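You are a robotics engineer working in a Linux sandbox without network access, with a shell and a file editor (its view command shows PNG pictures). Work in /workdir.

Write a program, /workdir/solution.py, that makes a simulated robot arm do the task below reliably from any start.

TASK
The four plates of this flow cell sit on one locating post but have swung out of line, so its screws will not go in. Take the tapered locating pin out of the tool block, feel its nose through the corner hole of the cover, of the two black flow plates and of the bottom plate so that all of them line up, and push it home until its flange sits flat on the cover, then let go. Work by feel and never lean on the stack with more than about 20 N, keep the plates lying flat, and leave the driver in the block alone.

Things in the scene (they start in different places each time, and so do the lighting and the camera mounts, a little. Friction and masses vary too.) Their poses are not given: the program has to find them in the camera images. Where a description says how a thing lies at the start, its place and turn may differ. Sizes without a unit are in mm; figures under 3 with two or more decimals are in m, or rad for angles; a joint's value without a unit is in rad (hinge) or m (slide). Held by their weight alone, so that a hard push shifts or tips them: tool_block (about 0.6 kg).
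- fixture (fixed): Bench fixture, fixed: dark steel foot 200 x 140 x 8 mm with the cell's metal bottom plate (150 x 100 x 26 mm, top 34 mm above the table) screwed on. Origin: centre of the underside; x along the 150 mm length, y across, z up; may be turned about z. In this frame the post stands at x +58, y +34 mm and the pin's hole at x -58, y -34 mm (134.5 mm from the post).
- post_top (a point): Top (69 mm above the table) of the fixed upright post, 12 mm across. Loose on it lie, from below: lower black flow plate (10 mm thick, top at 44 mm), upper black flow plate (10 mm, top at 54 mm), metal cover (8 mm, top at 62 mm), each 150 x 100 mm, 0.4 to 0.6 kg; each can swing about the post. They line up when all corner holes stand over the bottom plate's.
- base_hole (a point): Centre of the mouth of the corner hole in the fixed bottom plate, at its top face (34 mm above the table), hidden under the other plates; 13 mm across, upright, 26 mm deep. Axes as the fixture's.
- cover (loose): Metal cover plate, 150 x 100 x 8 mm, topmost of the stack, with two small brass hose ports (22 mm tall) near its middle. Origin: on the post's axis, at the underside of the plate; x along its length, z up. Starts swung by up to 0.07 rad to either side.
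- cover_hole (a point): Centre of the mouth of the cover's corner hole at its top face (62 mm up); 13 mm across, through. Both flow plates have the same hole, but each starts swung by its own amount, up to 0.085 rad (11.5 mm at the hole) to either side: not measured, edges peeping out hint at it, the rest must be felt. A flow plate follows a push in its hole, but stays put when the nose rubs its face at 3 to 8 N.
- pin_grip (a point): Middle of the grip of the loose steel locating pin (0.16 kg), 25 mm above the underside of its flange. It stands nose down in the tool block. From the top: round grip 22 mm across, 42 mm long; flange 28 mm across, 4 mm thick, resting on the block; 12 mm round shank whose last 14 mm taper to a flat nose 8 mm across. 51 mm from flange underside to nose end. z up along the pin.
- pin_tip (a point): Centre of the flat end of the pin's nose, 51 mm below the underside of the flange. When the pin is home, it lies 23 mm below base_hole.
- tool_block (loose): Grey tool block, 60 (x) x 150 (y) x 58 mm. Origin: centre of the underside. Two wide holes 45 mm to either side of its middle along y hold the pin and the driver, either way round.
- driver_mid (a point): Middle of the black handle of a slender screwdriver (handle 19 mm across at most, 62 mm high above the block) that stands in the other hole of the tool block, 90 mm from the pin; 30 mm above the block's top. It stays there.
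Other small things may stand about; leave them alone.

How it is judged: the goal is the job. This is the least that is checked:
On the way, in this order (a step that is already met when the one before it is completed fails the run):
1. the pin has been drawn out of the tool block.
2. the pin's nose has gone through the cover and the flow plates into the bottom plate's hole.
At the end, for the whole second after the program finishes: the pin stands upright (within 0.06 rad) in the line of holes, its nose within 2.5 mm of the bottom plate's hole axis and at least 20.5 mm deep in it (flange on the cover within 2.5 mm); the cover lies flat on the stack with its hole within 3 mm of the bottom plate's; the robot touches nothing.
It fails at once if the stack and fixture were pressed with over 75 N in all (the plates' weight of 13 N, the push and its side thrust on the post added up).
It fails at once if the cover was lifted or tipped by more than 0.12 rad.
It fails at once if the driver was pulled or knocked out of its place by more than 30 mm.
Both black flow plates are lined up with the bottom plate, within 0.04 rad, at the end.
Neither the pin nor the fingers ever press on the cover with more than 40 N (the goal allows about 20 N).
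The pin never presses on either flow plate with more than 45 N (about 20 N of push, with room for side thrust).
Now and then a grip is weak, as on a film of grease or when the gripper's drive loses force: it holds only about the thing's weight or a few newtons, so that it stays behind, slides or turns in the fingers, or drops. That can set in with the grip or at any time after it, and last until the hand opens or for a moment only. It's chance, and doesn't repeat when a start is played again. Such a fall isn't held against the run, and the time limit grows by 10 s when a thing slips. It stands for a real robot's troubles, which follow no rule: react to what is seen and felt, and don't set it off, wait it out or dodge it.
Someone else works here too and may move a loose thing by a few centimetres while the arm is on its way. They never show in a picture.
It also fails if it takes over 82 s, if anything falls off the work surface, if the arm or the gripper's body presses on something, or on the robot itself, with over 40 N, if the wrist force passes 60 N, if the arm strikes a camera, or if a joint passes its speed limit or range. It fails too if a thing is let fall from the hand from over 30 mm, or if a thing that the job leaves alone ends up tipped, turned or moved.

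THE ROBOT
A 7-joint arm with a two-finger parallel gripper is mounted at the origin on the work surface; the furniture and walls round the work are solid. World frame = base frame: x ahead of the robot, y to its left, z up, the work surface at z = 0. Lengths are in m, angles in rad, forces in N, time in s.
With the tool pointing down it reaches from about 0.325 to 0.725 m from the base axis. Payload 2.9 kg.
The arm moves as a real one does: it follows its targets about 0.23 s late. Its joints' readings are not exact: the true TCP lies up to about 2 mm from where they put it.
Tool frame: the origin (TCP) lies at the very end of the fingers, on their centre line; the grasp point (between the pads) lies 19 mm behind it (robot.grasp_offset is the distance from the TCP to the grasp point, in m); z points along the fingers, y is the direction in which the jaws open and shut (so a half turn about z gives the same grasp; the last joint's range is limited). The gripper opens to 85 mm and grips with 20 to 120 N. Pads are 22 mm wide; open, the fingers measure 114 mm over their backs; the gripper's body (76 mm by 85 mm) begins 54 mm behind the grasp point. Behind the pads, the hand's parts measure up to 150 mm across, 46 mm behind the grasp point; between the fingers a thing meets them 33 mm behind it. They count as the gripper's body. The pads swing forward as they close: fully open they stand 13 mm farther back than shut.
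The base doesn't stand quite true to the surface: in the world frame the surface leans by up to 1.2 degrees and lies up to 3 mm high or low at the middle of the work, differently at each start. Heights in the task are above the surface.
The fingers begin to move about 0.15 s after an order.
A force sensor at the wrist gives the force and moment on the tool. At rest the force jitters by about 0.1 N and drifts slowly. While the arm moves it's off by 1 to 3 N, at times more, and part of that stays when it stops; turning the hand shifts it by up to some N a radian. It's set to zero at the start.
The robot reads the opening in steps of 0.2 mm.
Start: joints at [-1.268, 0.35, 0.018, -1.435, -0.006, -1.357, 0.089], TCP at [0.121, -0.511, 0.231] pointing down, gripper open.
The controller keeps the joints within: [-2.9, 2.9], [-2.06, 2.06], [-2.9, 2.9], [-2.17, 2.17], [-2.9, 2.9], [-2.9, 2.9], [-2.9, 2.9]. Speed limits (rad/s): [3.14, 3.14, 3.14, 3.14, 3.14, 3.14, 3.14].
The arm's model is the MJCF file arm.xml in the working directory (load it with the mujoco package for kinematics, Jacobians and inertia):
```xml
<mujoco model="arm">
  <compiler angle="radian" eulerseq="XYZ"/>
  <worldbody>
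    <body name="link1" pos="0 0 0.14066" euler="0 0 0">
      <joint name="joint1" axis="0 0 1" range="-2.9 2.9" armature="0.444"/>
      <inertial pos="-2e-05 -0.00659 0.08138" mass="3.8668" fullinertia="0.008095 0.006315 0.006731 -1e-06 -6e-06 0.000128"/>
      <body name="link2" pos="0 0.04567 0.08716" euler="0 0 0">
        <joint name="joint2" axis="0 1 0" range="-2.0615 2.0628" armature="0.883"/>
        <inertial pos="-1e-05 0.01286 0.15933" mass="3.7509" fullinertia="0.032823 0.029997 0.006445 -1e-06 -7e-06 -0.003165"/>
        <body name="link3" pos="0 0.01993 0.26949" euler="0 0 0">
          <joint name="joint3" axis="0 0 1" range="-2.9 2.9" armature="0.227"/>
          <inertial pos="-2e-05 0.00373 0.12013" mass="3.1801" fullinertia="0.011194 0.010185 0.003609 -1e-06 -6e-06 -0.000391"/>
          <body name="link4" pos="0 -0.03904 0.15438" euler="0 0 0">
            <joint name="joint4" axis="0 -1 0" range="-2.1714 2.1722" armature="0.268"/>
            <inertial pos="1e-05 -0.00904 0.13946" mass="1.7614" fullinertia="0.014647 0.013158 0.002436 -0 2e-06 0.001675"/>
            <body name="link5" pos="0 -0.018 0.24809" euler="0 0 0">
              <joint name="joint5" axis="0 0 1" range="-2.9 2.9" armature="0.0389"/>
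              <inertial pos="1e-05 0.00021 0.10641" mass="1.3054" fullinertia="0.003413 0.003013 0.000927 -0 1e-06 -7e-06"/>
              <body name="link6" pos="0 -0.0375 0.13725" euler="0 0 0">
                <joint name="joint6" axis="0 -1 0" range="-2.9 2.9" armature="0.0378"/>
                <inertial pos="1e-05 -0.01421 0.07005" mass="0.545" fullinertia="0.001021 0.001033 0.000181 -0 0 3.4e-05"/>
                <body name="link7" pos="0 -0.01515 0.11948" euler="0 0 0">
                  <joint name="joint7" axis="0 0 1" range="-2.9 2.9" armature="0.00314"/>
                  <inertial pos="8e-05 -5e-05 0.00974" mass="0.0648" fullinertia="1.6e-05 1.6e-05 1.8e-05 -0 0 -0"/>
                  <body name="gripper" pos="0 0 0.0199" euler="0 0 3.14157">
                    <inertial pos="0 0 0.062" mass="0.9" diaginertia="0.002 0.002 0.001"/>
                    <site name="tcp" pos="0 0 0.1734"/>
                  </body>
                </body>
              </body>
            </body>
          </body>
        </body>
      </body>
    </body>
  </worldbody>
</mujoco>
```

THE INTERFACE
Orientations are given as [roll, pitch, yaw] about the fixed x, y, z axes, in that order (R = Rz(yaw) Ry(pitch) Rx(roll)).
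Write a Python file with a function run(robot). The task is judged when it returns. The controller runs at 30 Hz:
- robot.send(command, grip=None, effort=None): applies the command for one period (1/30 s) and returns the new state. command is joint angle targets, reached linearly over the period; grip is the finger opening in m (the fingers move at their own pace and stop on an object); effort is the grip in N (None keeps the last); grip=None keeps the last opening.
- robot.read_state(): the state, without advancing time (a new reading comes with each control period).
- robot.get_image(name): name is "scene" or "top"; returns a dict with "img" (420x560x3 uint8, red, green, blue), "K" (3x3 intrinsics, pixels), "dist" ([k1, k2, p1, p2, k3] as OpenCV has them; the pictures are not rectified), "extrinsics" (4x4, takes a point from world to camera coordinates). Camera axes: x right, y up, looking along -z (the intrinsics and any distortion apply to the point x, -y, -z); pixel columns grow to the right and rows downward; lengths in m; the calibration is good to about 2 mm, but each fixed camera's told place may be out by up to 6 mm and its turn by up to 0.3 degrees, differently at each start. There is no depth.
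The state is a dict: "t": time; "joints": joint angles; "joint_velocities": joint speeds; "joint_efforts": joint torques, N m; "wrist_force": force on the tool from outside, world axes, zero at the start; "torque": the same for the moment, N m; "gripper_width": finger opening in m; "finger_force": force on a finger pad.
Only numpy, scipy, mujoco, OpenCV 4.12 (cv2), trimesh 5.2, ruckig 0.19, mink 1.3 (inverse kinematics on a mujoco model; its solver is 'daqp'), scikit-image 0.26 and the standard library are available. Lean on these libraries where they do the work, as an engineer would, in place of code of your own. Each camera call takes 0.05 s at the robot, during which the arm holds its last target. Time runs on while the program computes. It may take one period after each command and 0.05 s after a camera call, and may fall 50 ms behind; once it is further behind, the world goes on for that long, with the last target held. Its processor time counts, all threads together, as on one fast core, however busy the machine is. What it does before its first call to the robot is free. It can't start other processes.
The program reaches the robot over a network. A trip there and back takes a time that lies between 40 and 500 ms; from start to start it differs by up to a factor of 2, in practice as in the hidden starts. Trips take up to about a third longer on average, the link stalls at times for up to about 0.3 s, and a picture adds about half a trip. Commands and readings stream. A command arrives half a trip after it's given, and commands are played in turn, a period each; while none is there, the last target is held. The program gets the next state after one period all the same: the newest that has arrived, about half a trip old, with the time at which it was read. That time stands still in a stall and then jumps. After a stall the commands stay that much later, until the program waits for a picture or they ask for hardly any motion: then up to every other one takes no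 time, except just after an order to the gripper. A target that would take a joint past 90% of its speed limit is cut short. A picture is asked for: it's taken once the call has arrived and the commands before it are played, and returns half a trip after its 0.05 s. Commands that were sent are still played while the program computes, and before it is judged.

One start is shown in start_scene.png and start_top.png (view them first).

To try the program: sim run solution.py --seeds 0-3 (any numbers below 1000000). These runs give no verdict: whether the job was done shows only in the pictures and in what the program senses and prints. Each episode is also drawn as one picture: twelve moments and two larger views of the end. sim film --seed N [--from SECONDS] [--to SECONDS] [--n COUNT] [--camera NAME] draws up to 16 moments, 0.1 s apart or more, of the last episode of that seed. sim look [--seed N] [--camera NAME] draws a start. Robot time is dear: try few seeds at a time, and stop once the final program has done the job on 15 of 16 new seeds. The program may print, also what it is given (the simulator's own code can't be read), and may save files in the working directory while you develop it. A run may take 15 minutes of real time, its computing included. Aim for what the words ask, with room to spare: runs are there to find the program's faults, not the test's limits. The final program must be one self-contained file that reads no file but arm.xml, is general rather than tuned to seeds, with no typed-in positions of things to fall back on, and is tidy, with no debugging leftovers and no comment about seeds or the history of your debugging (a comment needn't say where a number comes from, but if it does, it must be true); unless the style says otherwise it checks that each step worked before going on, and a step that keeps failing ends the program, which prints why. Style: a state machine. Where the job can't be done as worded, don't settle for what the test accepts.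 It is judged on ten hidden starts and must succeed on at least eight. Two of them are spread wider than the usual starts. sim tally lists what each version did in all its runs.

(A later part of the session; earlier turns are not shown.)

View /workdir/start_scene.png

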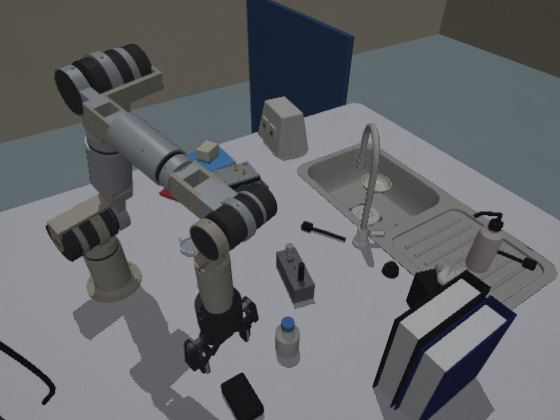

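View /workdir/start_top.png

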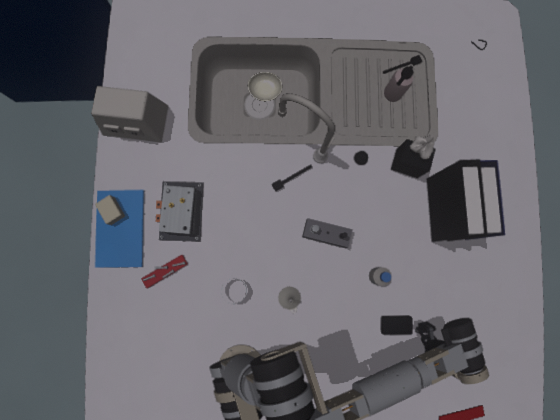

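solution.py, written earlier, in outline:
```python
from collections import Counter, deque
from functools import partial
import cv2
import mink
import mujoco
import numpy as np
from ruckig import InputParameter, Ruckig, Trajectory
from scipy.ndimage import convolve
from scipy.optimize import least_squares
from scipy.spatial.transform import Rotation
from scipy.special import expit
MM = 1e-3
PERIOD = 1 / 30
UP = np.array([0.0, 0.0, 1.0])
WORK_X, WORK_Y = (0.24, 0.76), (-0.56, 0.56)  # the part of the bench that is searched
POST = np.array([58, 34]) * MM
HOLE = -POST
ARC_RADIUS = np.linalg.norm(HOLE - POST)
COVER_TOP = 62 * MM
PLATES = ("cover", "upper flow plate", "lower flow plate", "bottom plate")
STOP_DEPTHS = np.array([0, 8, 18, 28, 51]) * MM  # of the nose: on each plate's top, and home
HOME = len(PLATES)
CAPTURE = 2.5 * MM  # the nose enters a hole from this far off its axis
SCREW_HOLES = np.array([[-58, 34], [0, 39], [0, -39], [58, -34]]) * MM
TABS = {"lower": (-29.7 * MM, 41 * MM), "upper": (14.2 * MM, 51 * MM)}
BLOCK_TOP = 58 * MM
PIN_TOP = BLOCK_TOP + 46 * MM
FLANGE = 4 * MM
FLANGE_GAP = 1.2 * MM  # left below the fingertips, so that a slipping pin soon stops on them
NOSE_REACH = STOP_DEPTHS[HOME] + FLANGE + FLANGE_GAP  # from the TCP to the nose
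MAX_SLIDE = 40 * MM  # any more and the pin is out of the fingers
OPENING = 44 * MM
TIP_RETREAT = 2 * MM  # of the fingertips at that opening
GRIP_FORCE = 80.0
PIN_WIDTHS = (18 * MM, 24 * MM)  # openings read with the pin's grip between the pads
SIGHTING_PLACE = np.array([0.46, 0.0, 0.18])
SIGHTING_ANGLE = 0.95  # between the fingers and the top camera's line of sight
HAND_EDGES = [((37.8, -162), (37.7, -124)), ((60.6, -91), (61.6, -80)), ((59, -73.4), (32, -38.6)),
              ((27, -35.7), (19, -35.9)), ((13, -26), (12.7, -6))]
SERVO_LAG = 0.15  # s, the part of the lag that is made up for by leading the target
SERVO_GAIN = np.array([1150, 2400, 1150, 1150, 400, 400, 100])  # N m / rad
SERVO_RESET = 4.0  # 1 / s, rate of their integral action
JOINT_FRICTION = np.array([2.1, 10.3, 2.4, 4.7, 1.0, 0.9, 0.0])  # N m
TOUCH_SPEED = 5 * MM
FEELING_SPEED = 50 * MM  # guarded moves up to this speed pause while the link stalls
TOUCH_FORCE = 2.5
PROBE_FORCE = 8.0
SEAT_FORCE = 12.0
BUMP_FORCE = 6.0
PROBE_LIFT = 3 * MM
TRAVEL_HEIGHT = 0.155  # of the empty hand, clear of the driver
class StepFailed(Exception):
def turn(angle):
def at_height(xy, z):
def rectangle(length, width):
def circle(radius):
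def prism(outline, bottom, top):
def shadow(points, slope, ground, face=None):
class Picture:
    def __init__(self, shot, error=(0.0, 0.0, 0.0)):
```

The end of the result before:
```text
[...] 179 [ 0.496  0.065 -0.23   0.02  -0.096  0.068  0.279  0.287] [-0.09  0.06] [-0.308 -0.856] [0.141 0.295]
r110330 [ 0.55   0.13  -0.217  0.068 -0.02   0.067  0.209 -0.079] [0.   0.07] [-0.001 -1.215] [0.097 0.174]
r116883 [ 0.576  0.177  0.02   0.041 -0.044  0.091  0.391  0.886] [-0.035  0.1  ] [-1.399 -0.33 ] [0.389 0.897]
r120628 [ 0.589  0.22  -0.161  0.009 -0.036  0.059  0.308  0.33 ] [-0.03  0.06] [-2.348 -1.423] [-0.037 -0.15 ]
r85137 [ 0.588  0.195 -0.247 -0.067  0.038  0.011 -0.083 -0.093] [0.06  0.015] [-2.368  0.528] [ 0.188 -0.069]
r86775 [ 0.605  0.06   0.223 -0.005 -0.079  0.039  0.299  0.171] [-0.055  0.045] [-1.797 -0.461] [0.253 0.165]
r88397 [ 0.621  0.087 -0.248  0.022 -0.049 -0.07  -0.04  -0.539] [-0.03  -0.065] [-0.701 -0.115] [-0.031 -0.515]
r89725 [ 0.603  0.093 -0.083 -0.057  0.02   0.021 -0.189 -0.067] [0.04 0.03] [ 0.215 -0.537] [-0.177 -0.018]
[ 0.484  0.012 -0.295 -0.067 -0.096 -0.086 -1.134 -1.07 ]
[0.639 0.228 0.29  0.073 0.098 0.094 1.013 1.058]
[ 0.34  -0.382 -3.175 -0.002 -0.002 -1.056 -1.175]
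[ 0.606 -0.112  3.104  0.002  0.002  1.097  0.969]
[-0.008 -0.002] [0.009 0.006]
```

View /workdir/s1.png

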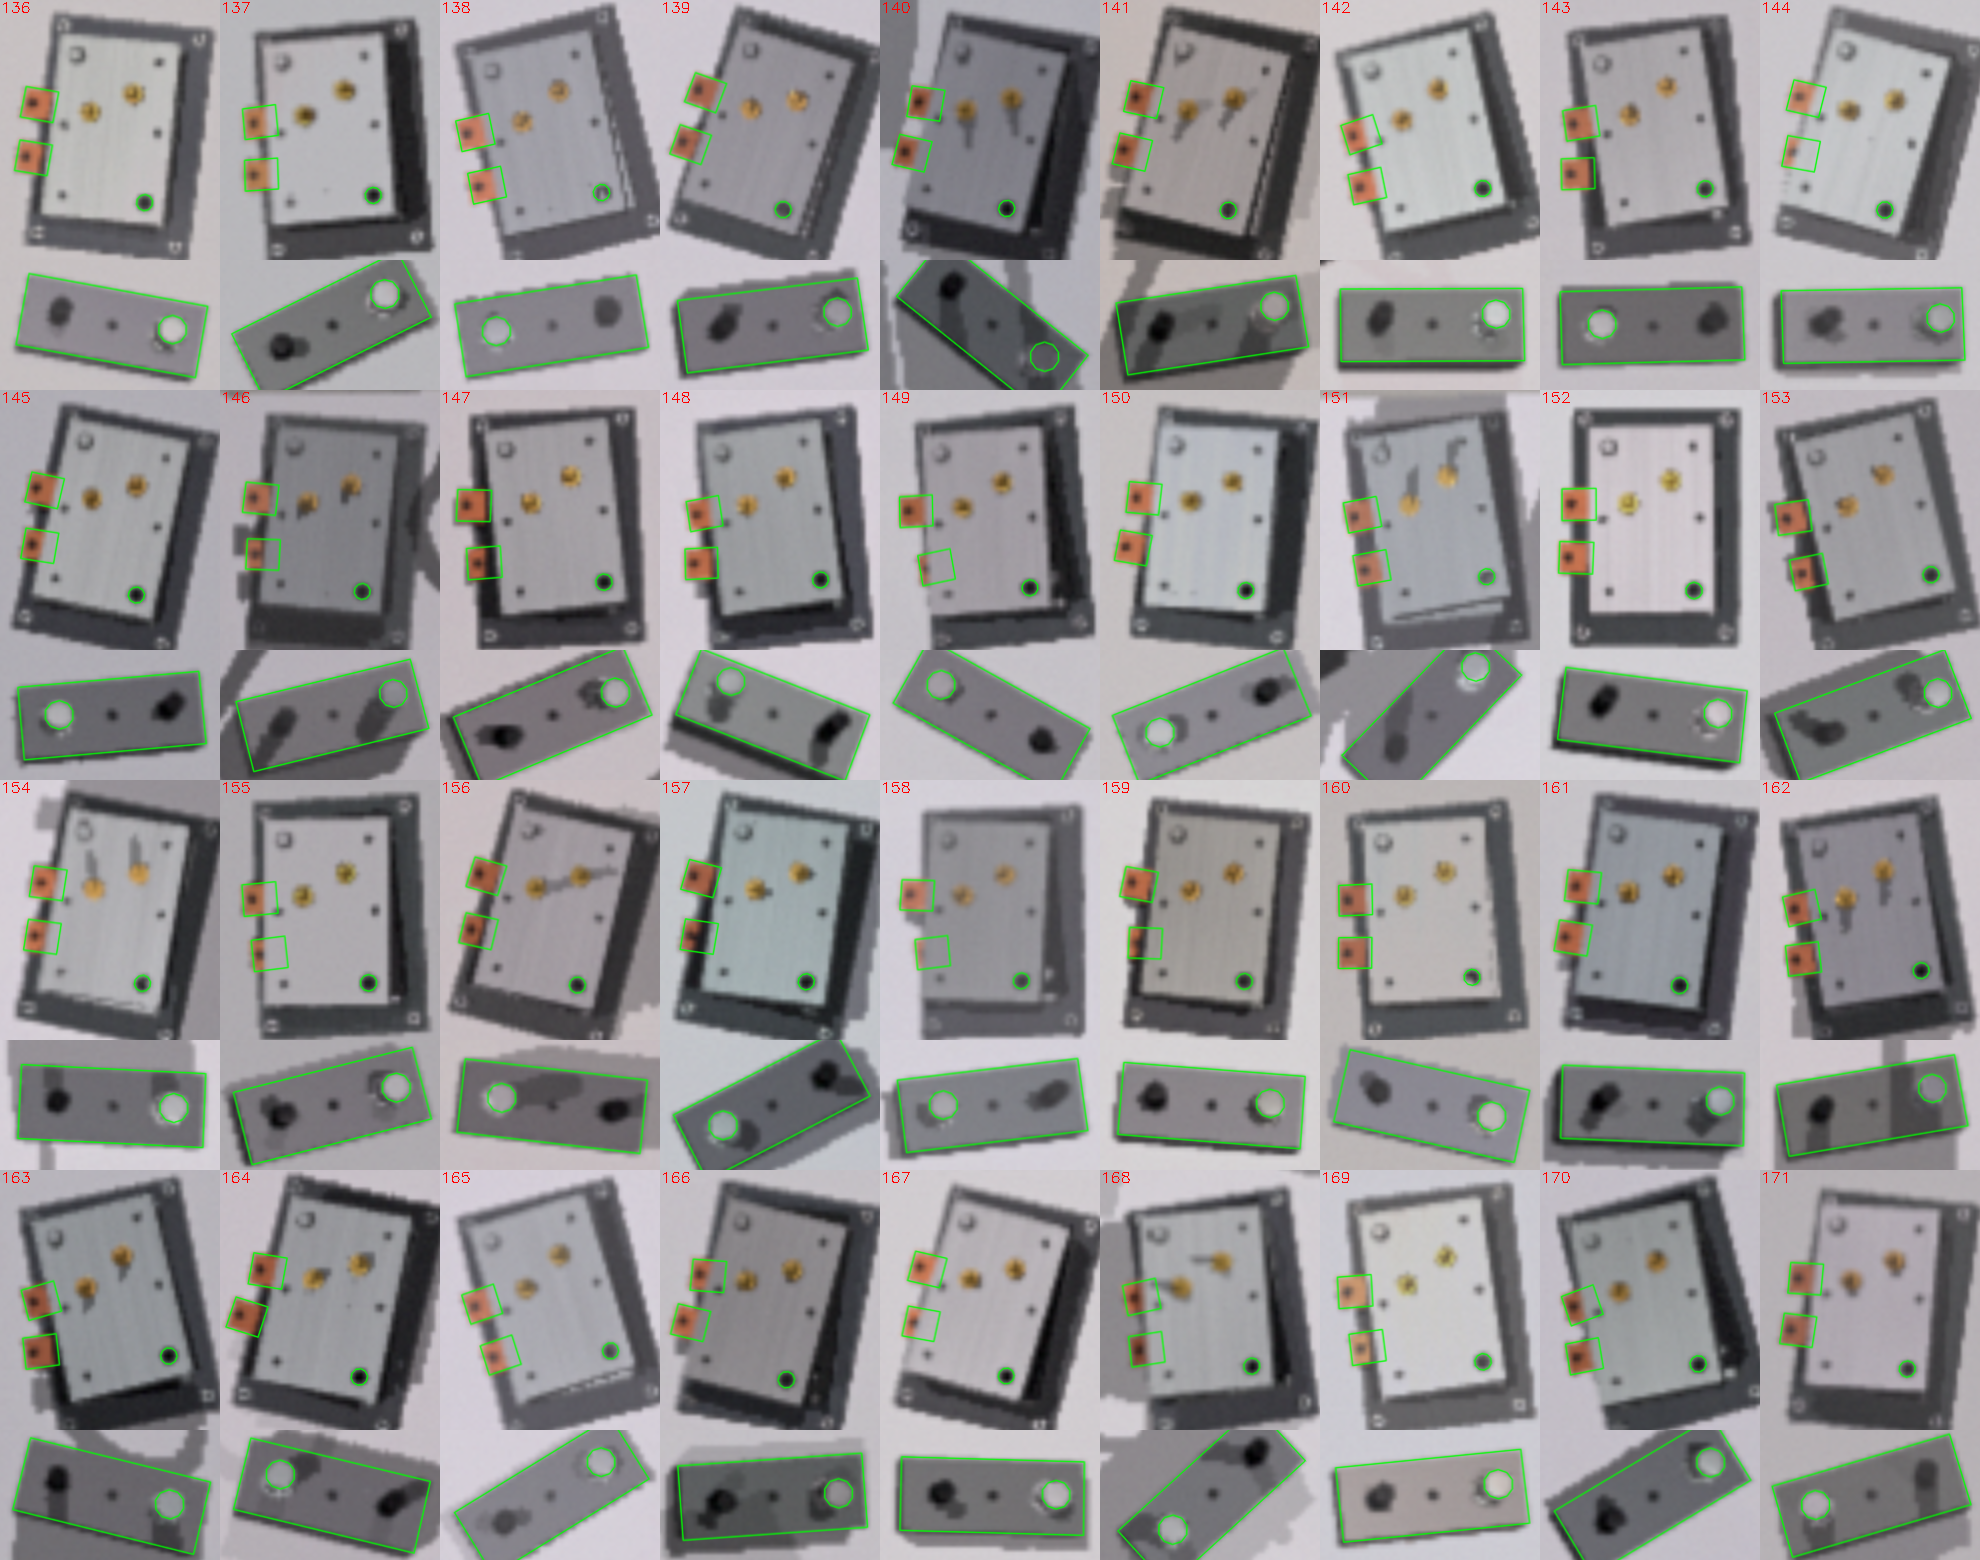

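```bash
cd /workdir; python -c "
import pickle,numpy as np,pl,cv2
out=[]
for n,a,b in (('85782',21,42),('94119',19,26),('116883',21,27),('92267',17,20)):
  L,P,V=pickle.load(open('data/r%s.pkl'%n,'rb'));L=L[(L[:,0]>a)&(L[:,0]<b)]
  pl.plot(L[:,0],[(n+' z',L[:,[3,6]]*1e3),('F,ff/8,w/4',np.c_[L[:,18],L[:,14]/8,L[:,13].clip(0,.03)*250])],'m.png',H=190);out.append(cv2.imread('m.png'))
  k=(L[:,14]<70)&(L[:,13]<.023)&(L[:,13]>.01);print(n,np.c_[L[k,0],L[k,14],L[k,13]*1e3,L[k,18]].round(1).tolist()[:30])
cv2.imwrite('m.png',np.vstack(out))"
```

View /workdir/m.png

```text
85782 [[25.8, 25.3, 21.2, 0.2], [25.9, 15.3, 21.5, -0.1], [25.9, 13.6, 21.5, -0.1], [25.9, 13.1, 21.7, -0.3]]
94119 [[20.6, 60.3, 20.5, -1.2], [20.6, 18.4, 21.5, -1.5], [20.6, 12.0, 21.7, -1.4], [20.7, 10.9, 21.7, -0.8], [20.7, 10.6, 21.7, -1.2], [20.7, 10.4, 21.7, -1.1], [20.8, 10.4, 21.7, -1.4], [20.8, 10.4, 21.7, -1.2], [20.8, 10.4, 21.7, -1.4], [20.9, 10.4, 21.7, -1.2], [20.9, 10.4, 21.7, -1.2], [20.9, 10.4, 21.7, -1.2], [21.0, 10.4, 21.7, -1.3], [21.0, 10.4, 21.7, -1.2], [21.0, 10.4, 21.7, -1.3], [21.1, 10.4, 21.7, -1.3], [21.1, 10.4, 21.7, -1.3], [21.1, 10.4, 21.7, -1.2], [21.2, 10.4, 21.7, -1.3], [21.2, 10.4, 21.7, -1.2], [21.2, 10.4, 21.7, -1.2], [21.3, 10.2, 21.7, 0.8], [21.3, 10.2, 21.7, 0.7], [21.3, 10.2, 21.7, 0.5], [21.4, 10.2, 21.7, 0.8], [21.4, 10.2, 21.7, 0.6], [21.4, 10.2, 21.7, 0.8], [21.5, 10.2, 21.7, 0.7], [21.5, 10.2, 21.7, 0.3], [21.5, 10.2, 21.7, 0.6]]
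116883 [[21.8, 1.6, 21.9, 0.1], [22.0, 38.7, 21.0, -1.4], [22.1, 28.7, 21.2, -1.4], [22.1, 25.9, 21.2, -1.3], [22.1, 25.2, 21.2, -1.5], [22.2, 25.0, 21.2, -1.5], [22.2, 25.0, 21.2, -1.5], [22.2, 25.0, 21.2, -1.6], [22.3, 24.9, 21.2, -1.7], [22.3, 24.9, 21.2, -1.7], [22.3, 24.9, 21.2, -1.6], [22.4, 24.9, 21.2, -1.6], [22.4, 24.9, 21.2, -1.6], [22.4, 24.9, 21.2, -1.7], [22.5, 24.9, 21.2, -1.7], [22.5, 24.9, 21.2, -1.7], [22.5, 24.9, 21.2, -1.5], [22.6, 24.9, 21.2, -1.6], [22.6, 24.9, 21.2, -1.6], [22.6, 24.9, 21.2, -1.7], [22.7, 24.9, 21.2, -1.7], [22.7, 24.9, 21.2, -1.7], [22.7, 24.9, 21.2, -1.8], [22.8, 24.9, 21.2, -1.6], [22.8, 24.9, 21.2, -1.7], [22.8, 24.9, 21.2, -1.6], [22.9, 24.9, 21.2, -1.6], [22.9, 25.0, 21.2, -1.0], [22.9, 25.1, 21.2, -0.5], [24.3, 2.8, 21.9, 1.7]]
92267 [[17.7, 32.5, 21.2, -0.1], [17.7, 15.8, 21.5, -1.4], [17.7, 12.5, 21.7, -0.9], [17.8, 11.7, 21.7, -0.8], [17.8, 11.5, 21.7, -0.8], [17.8, 11.5, 21.7, -0.8], [17.9, 11.5, 21.7, -1.4], [17.9, 11.5, 21.7, -1.5], [17.9, 11.5, 21.7, -1.4], [18.0, 11.5, 21.7, -1.4], [18.0, 10.9, 21.7, -1.7], [18.0, 10.2, 21.7, -1.6], [18.1, 9.3, 21.7, -1.8], [18.1, 8.2, 21.7, -1.7], [18.1, 7.1, 21.7, -1.4], [18.2, 6.0, 21.7, -1.2], [18.2, 8.4, 21.5, -1.0], [18.2, 10.5, 21.0, -0.9], [18.3, 11.0, 20.5, -0.4], [18.3, 0.0, 16.0, 0.1], [18.3, 0.0, 10.6, 0.3], [19.7, 0.0, 10.9, -0.1], [19.7, 0.0, 15.8, 0.0], [19.7, 0.0, 20.8, -0.0]]
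```

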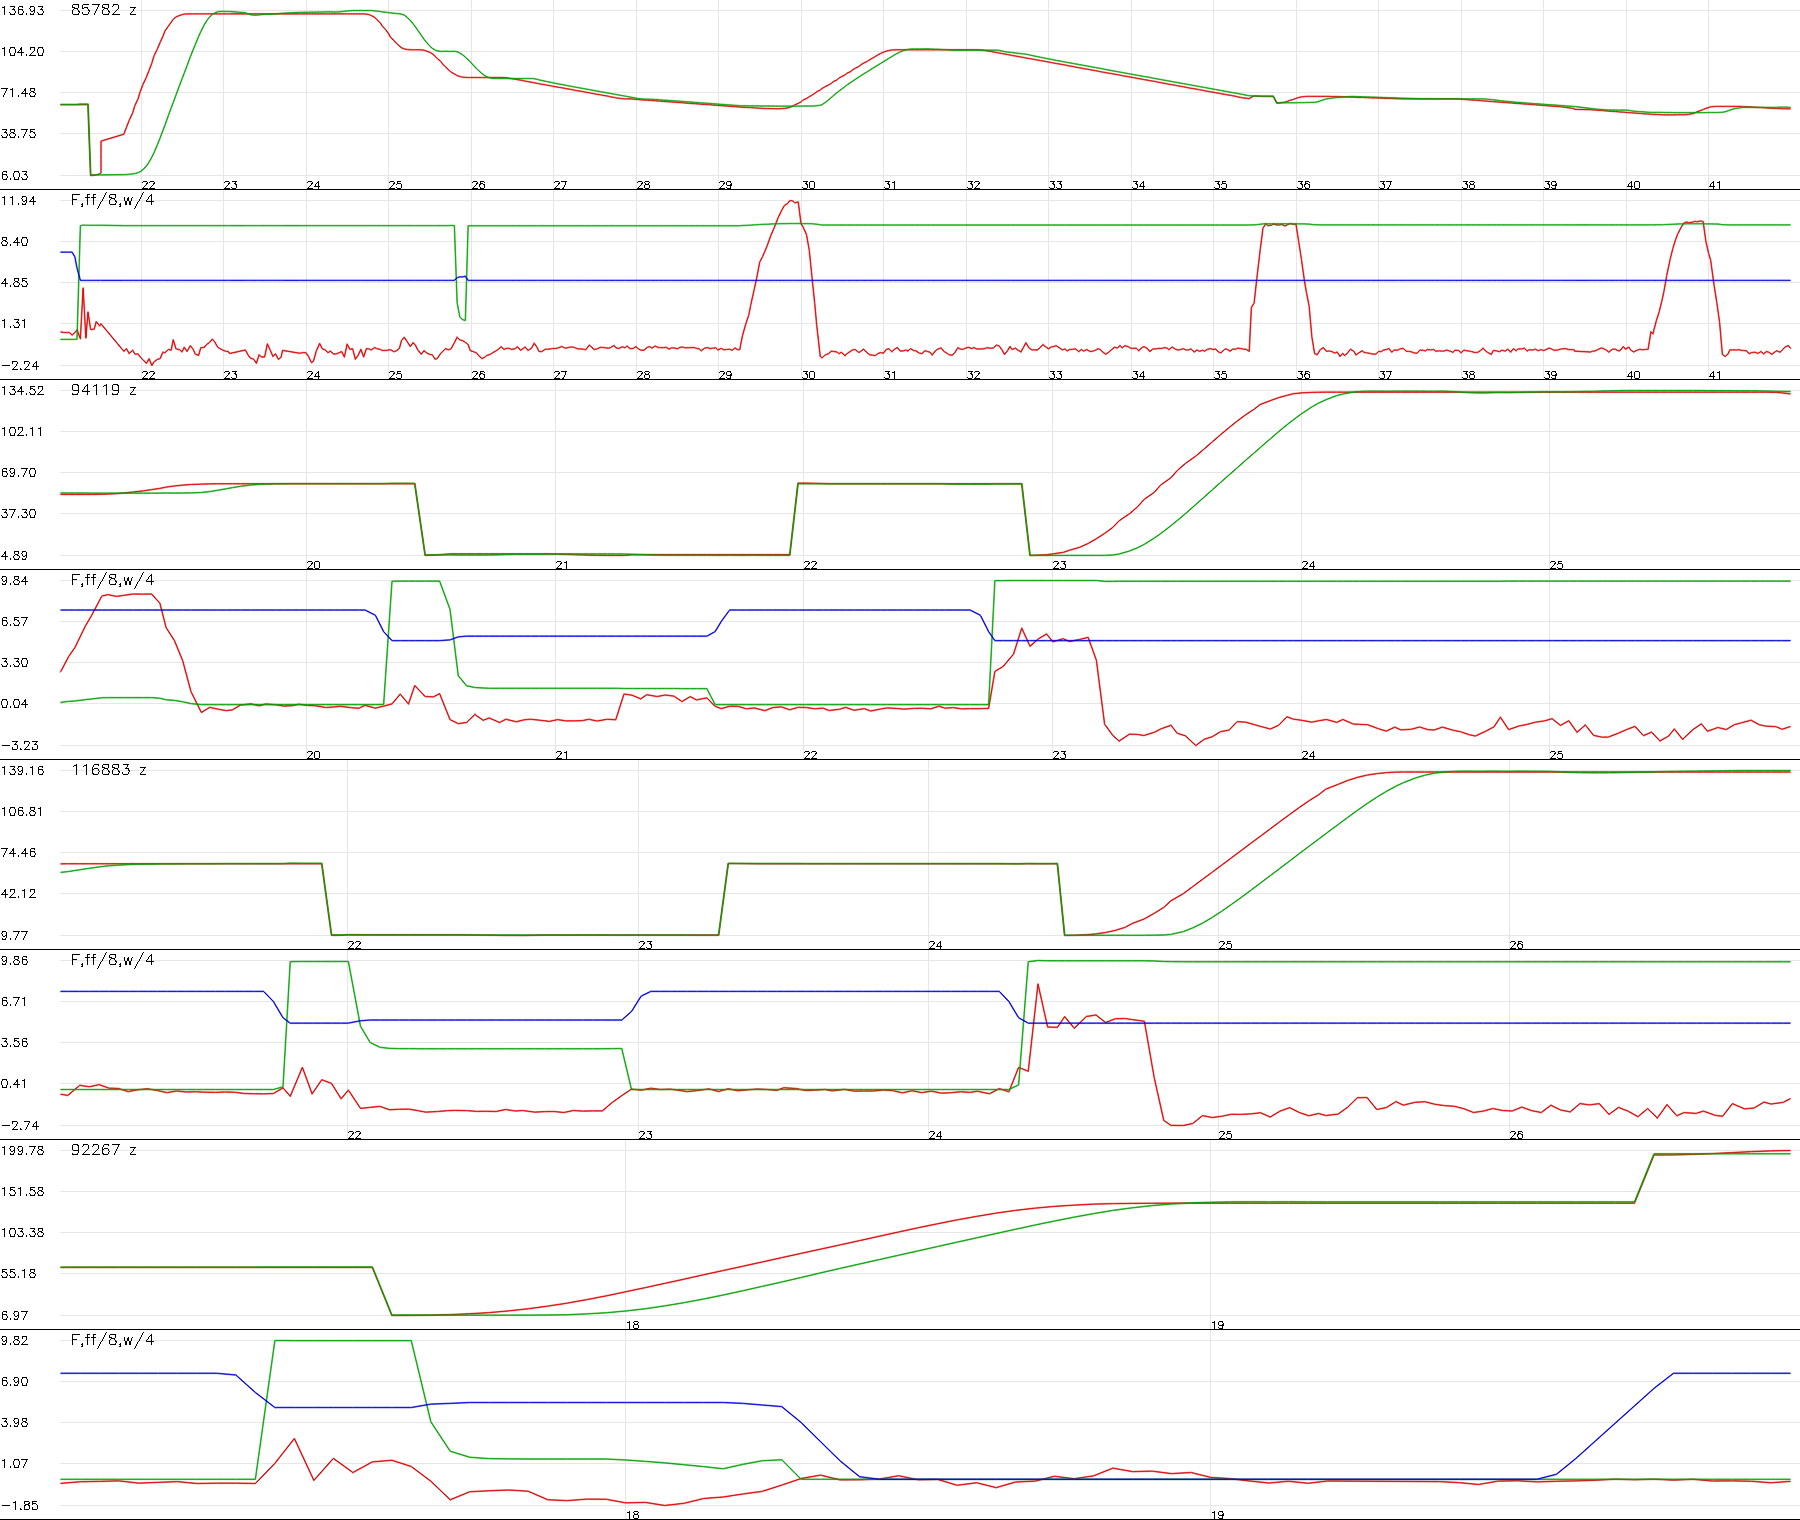

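```bash
cd /workdir; cat > tm.py <<'E'
import pickle,glob
from solution import *
np.set_printoptions(precision=1,suppress=True,linewidth=200)
ims=[]
for f in sorted(glob.glob('data/r*.pkl')):
    L,P,V=pickle.load(open(f,'rb'));sc=[p[1] for p in P if p[0]=='scene'];b=V['block'];b=np.r_[b,0,0][:len(b)]
    A,B=Picture(sc[0]),Picture(sc[1]);o=[block_shift(A,B,b),block_shift(A,Picture(sc[-1]),b)]
    for d in ([.012,0,0],[0,.012,0],[0,-.025,0],[.03,.03,0]):
        s=A.project(np.r_[b[:2],.05]+d)-A.project(np.r_[b[:2],.05]);c=dict(sc[1]);c['img']=cv2.warpAffine(c['img'],np.c_[np.eye(2),s],(560,420));o.append(block_shift(A,Picture(c),b))
    print(f,np.array(o))
    u=A.project(np.r_[V['fixture'][:2],.05]);ims.append(cv2.resize(cv2.convertScaleAbs(cv2.getRectSubPix(sc[-1]['img'],(70,70),tuple(u))[...,::-1],alpha=1.4),None,fx=4,fy=4,interpolation=2))
ims+=[ims[0]*0]*7
cv2.imwrite('m.png',np.vstack([np.hstack(ims[i*7:i*7+7]) for i in range(3)]))
E
python tm.py
```

View /workdir/m.png

```text
data/r100540.pkl [ 0.   0.   4.5  2.8  7.8 11.4]
data/r101737.pkl [ 0.   0.   3.6  3.6  7.8 11.4]
data/r106735.pkl [ 0.   0.   3.6  3.6  7.1 10.4]
data/r110330.pkl [0.  0.  3.6 2.8 7.1 9.2]
data/r116883.pkl [ 0.   0.   3.6  4.2  7.1 10.2]
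data/r120628.pkl [ 0.   0.   3.6  4.2  7.1 11.2]
data/r121865.pkl [ 0.   0.   3.6  3.6  7.1 10.2]
data/r124551.pkl [ 0.   0.   3.6  2.8  7.1 10.2]
data/r125222.pkl [ 0.   0.   3.6  3.6  7.1 10.4]
data/r85137.pkl [0.  0.  4.1 2.8 7.1 9.5]
data/r85782.pkl [ 0.   0.   3.6  4.2  7.1 10.2]
data/r86775.pkl [ 0.   0.   3.6  2.8  7.1 10.4]
data/r88397.pkl [ 0.   0.   3.6  2.8  7.1 10.2]
data/r89725.pkl [ 0.   0.   3.6  2.8  7.8 10.2]
data/r92267.pkl [ 0.   0.   3.6  2.8  7.1 10.2]
data/r92499.pkl [ 0.   0.   3.6  4.2  7.8 11.2]
data/r94119.pkl [ 0.   0.   3.6  2.8  6.4 10.4]
data/r96515.pkl [ 0.   0.   3.6  4.2  7.1 11.2]
data/r96937.pkl [ 0.   0.   3.6  4.2  7.1 11.2]
data/r97824.pkl [0.  0.  3.2 2.8 5.7 9.5]
```

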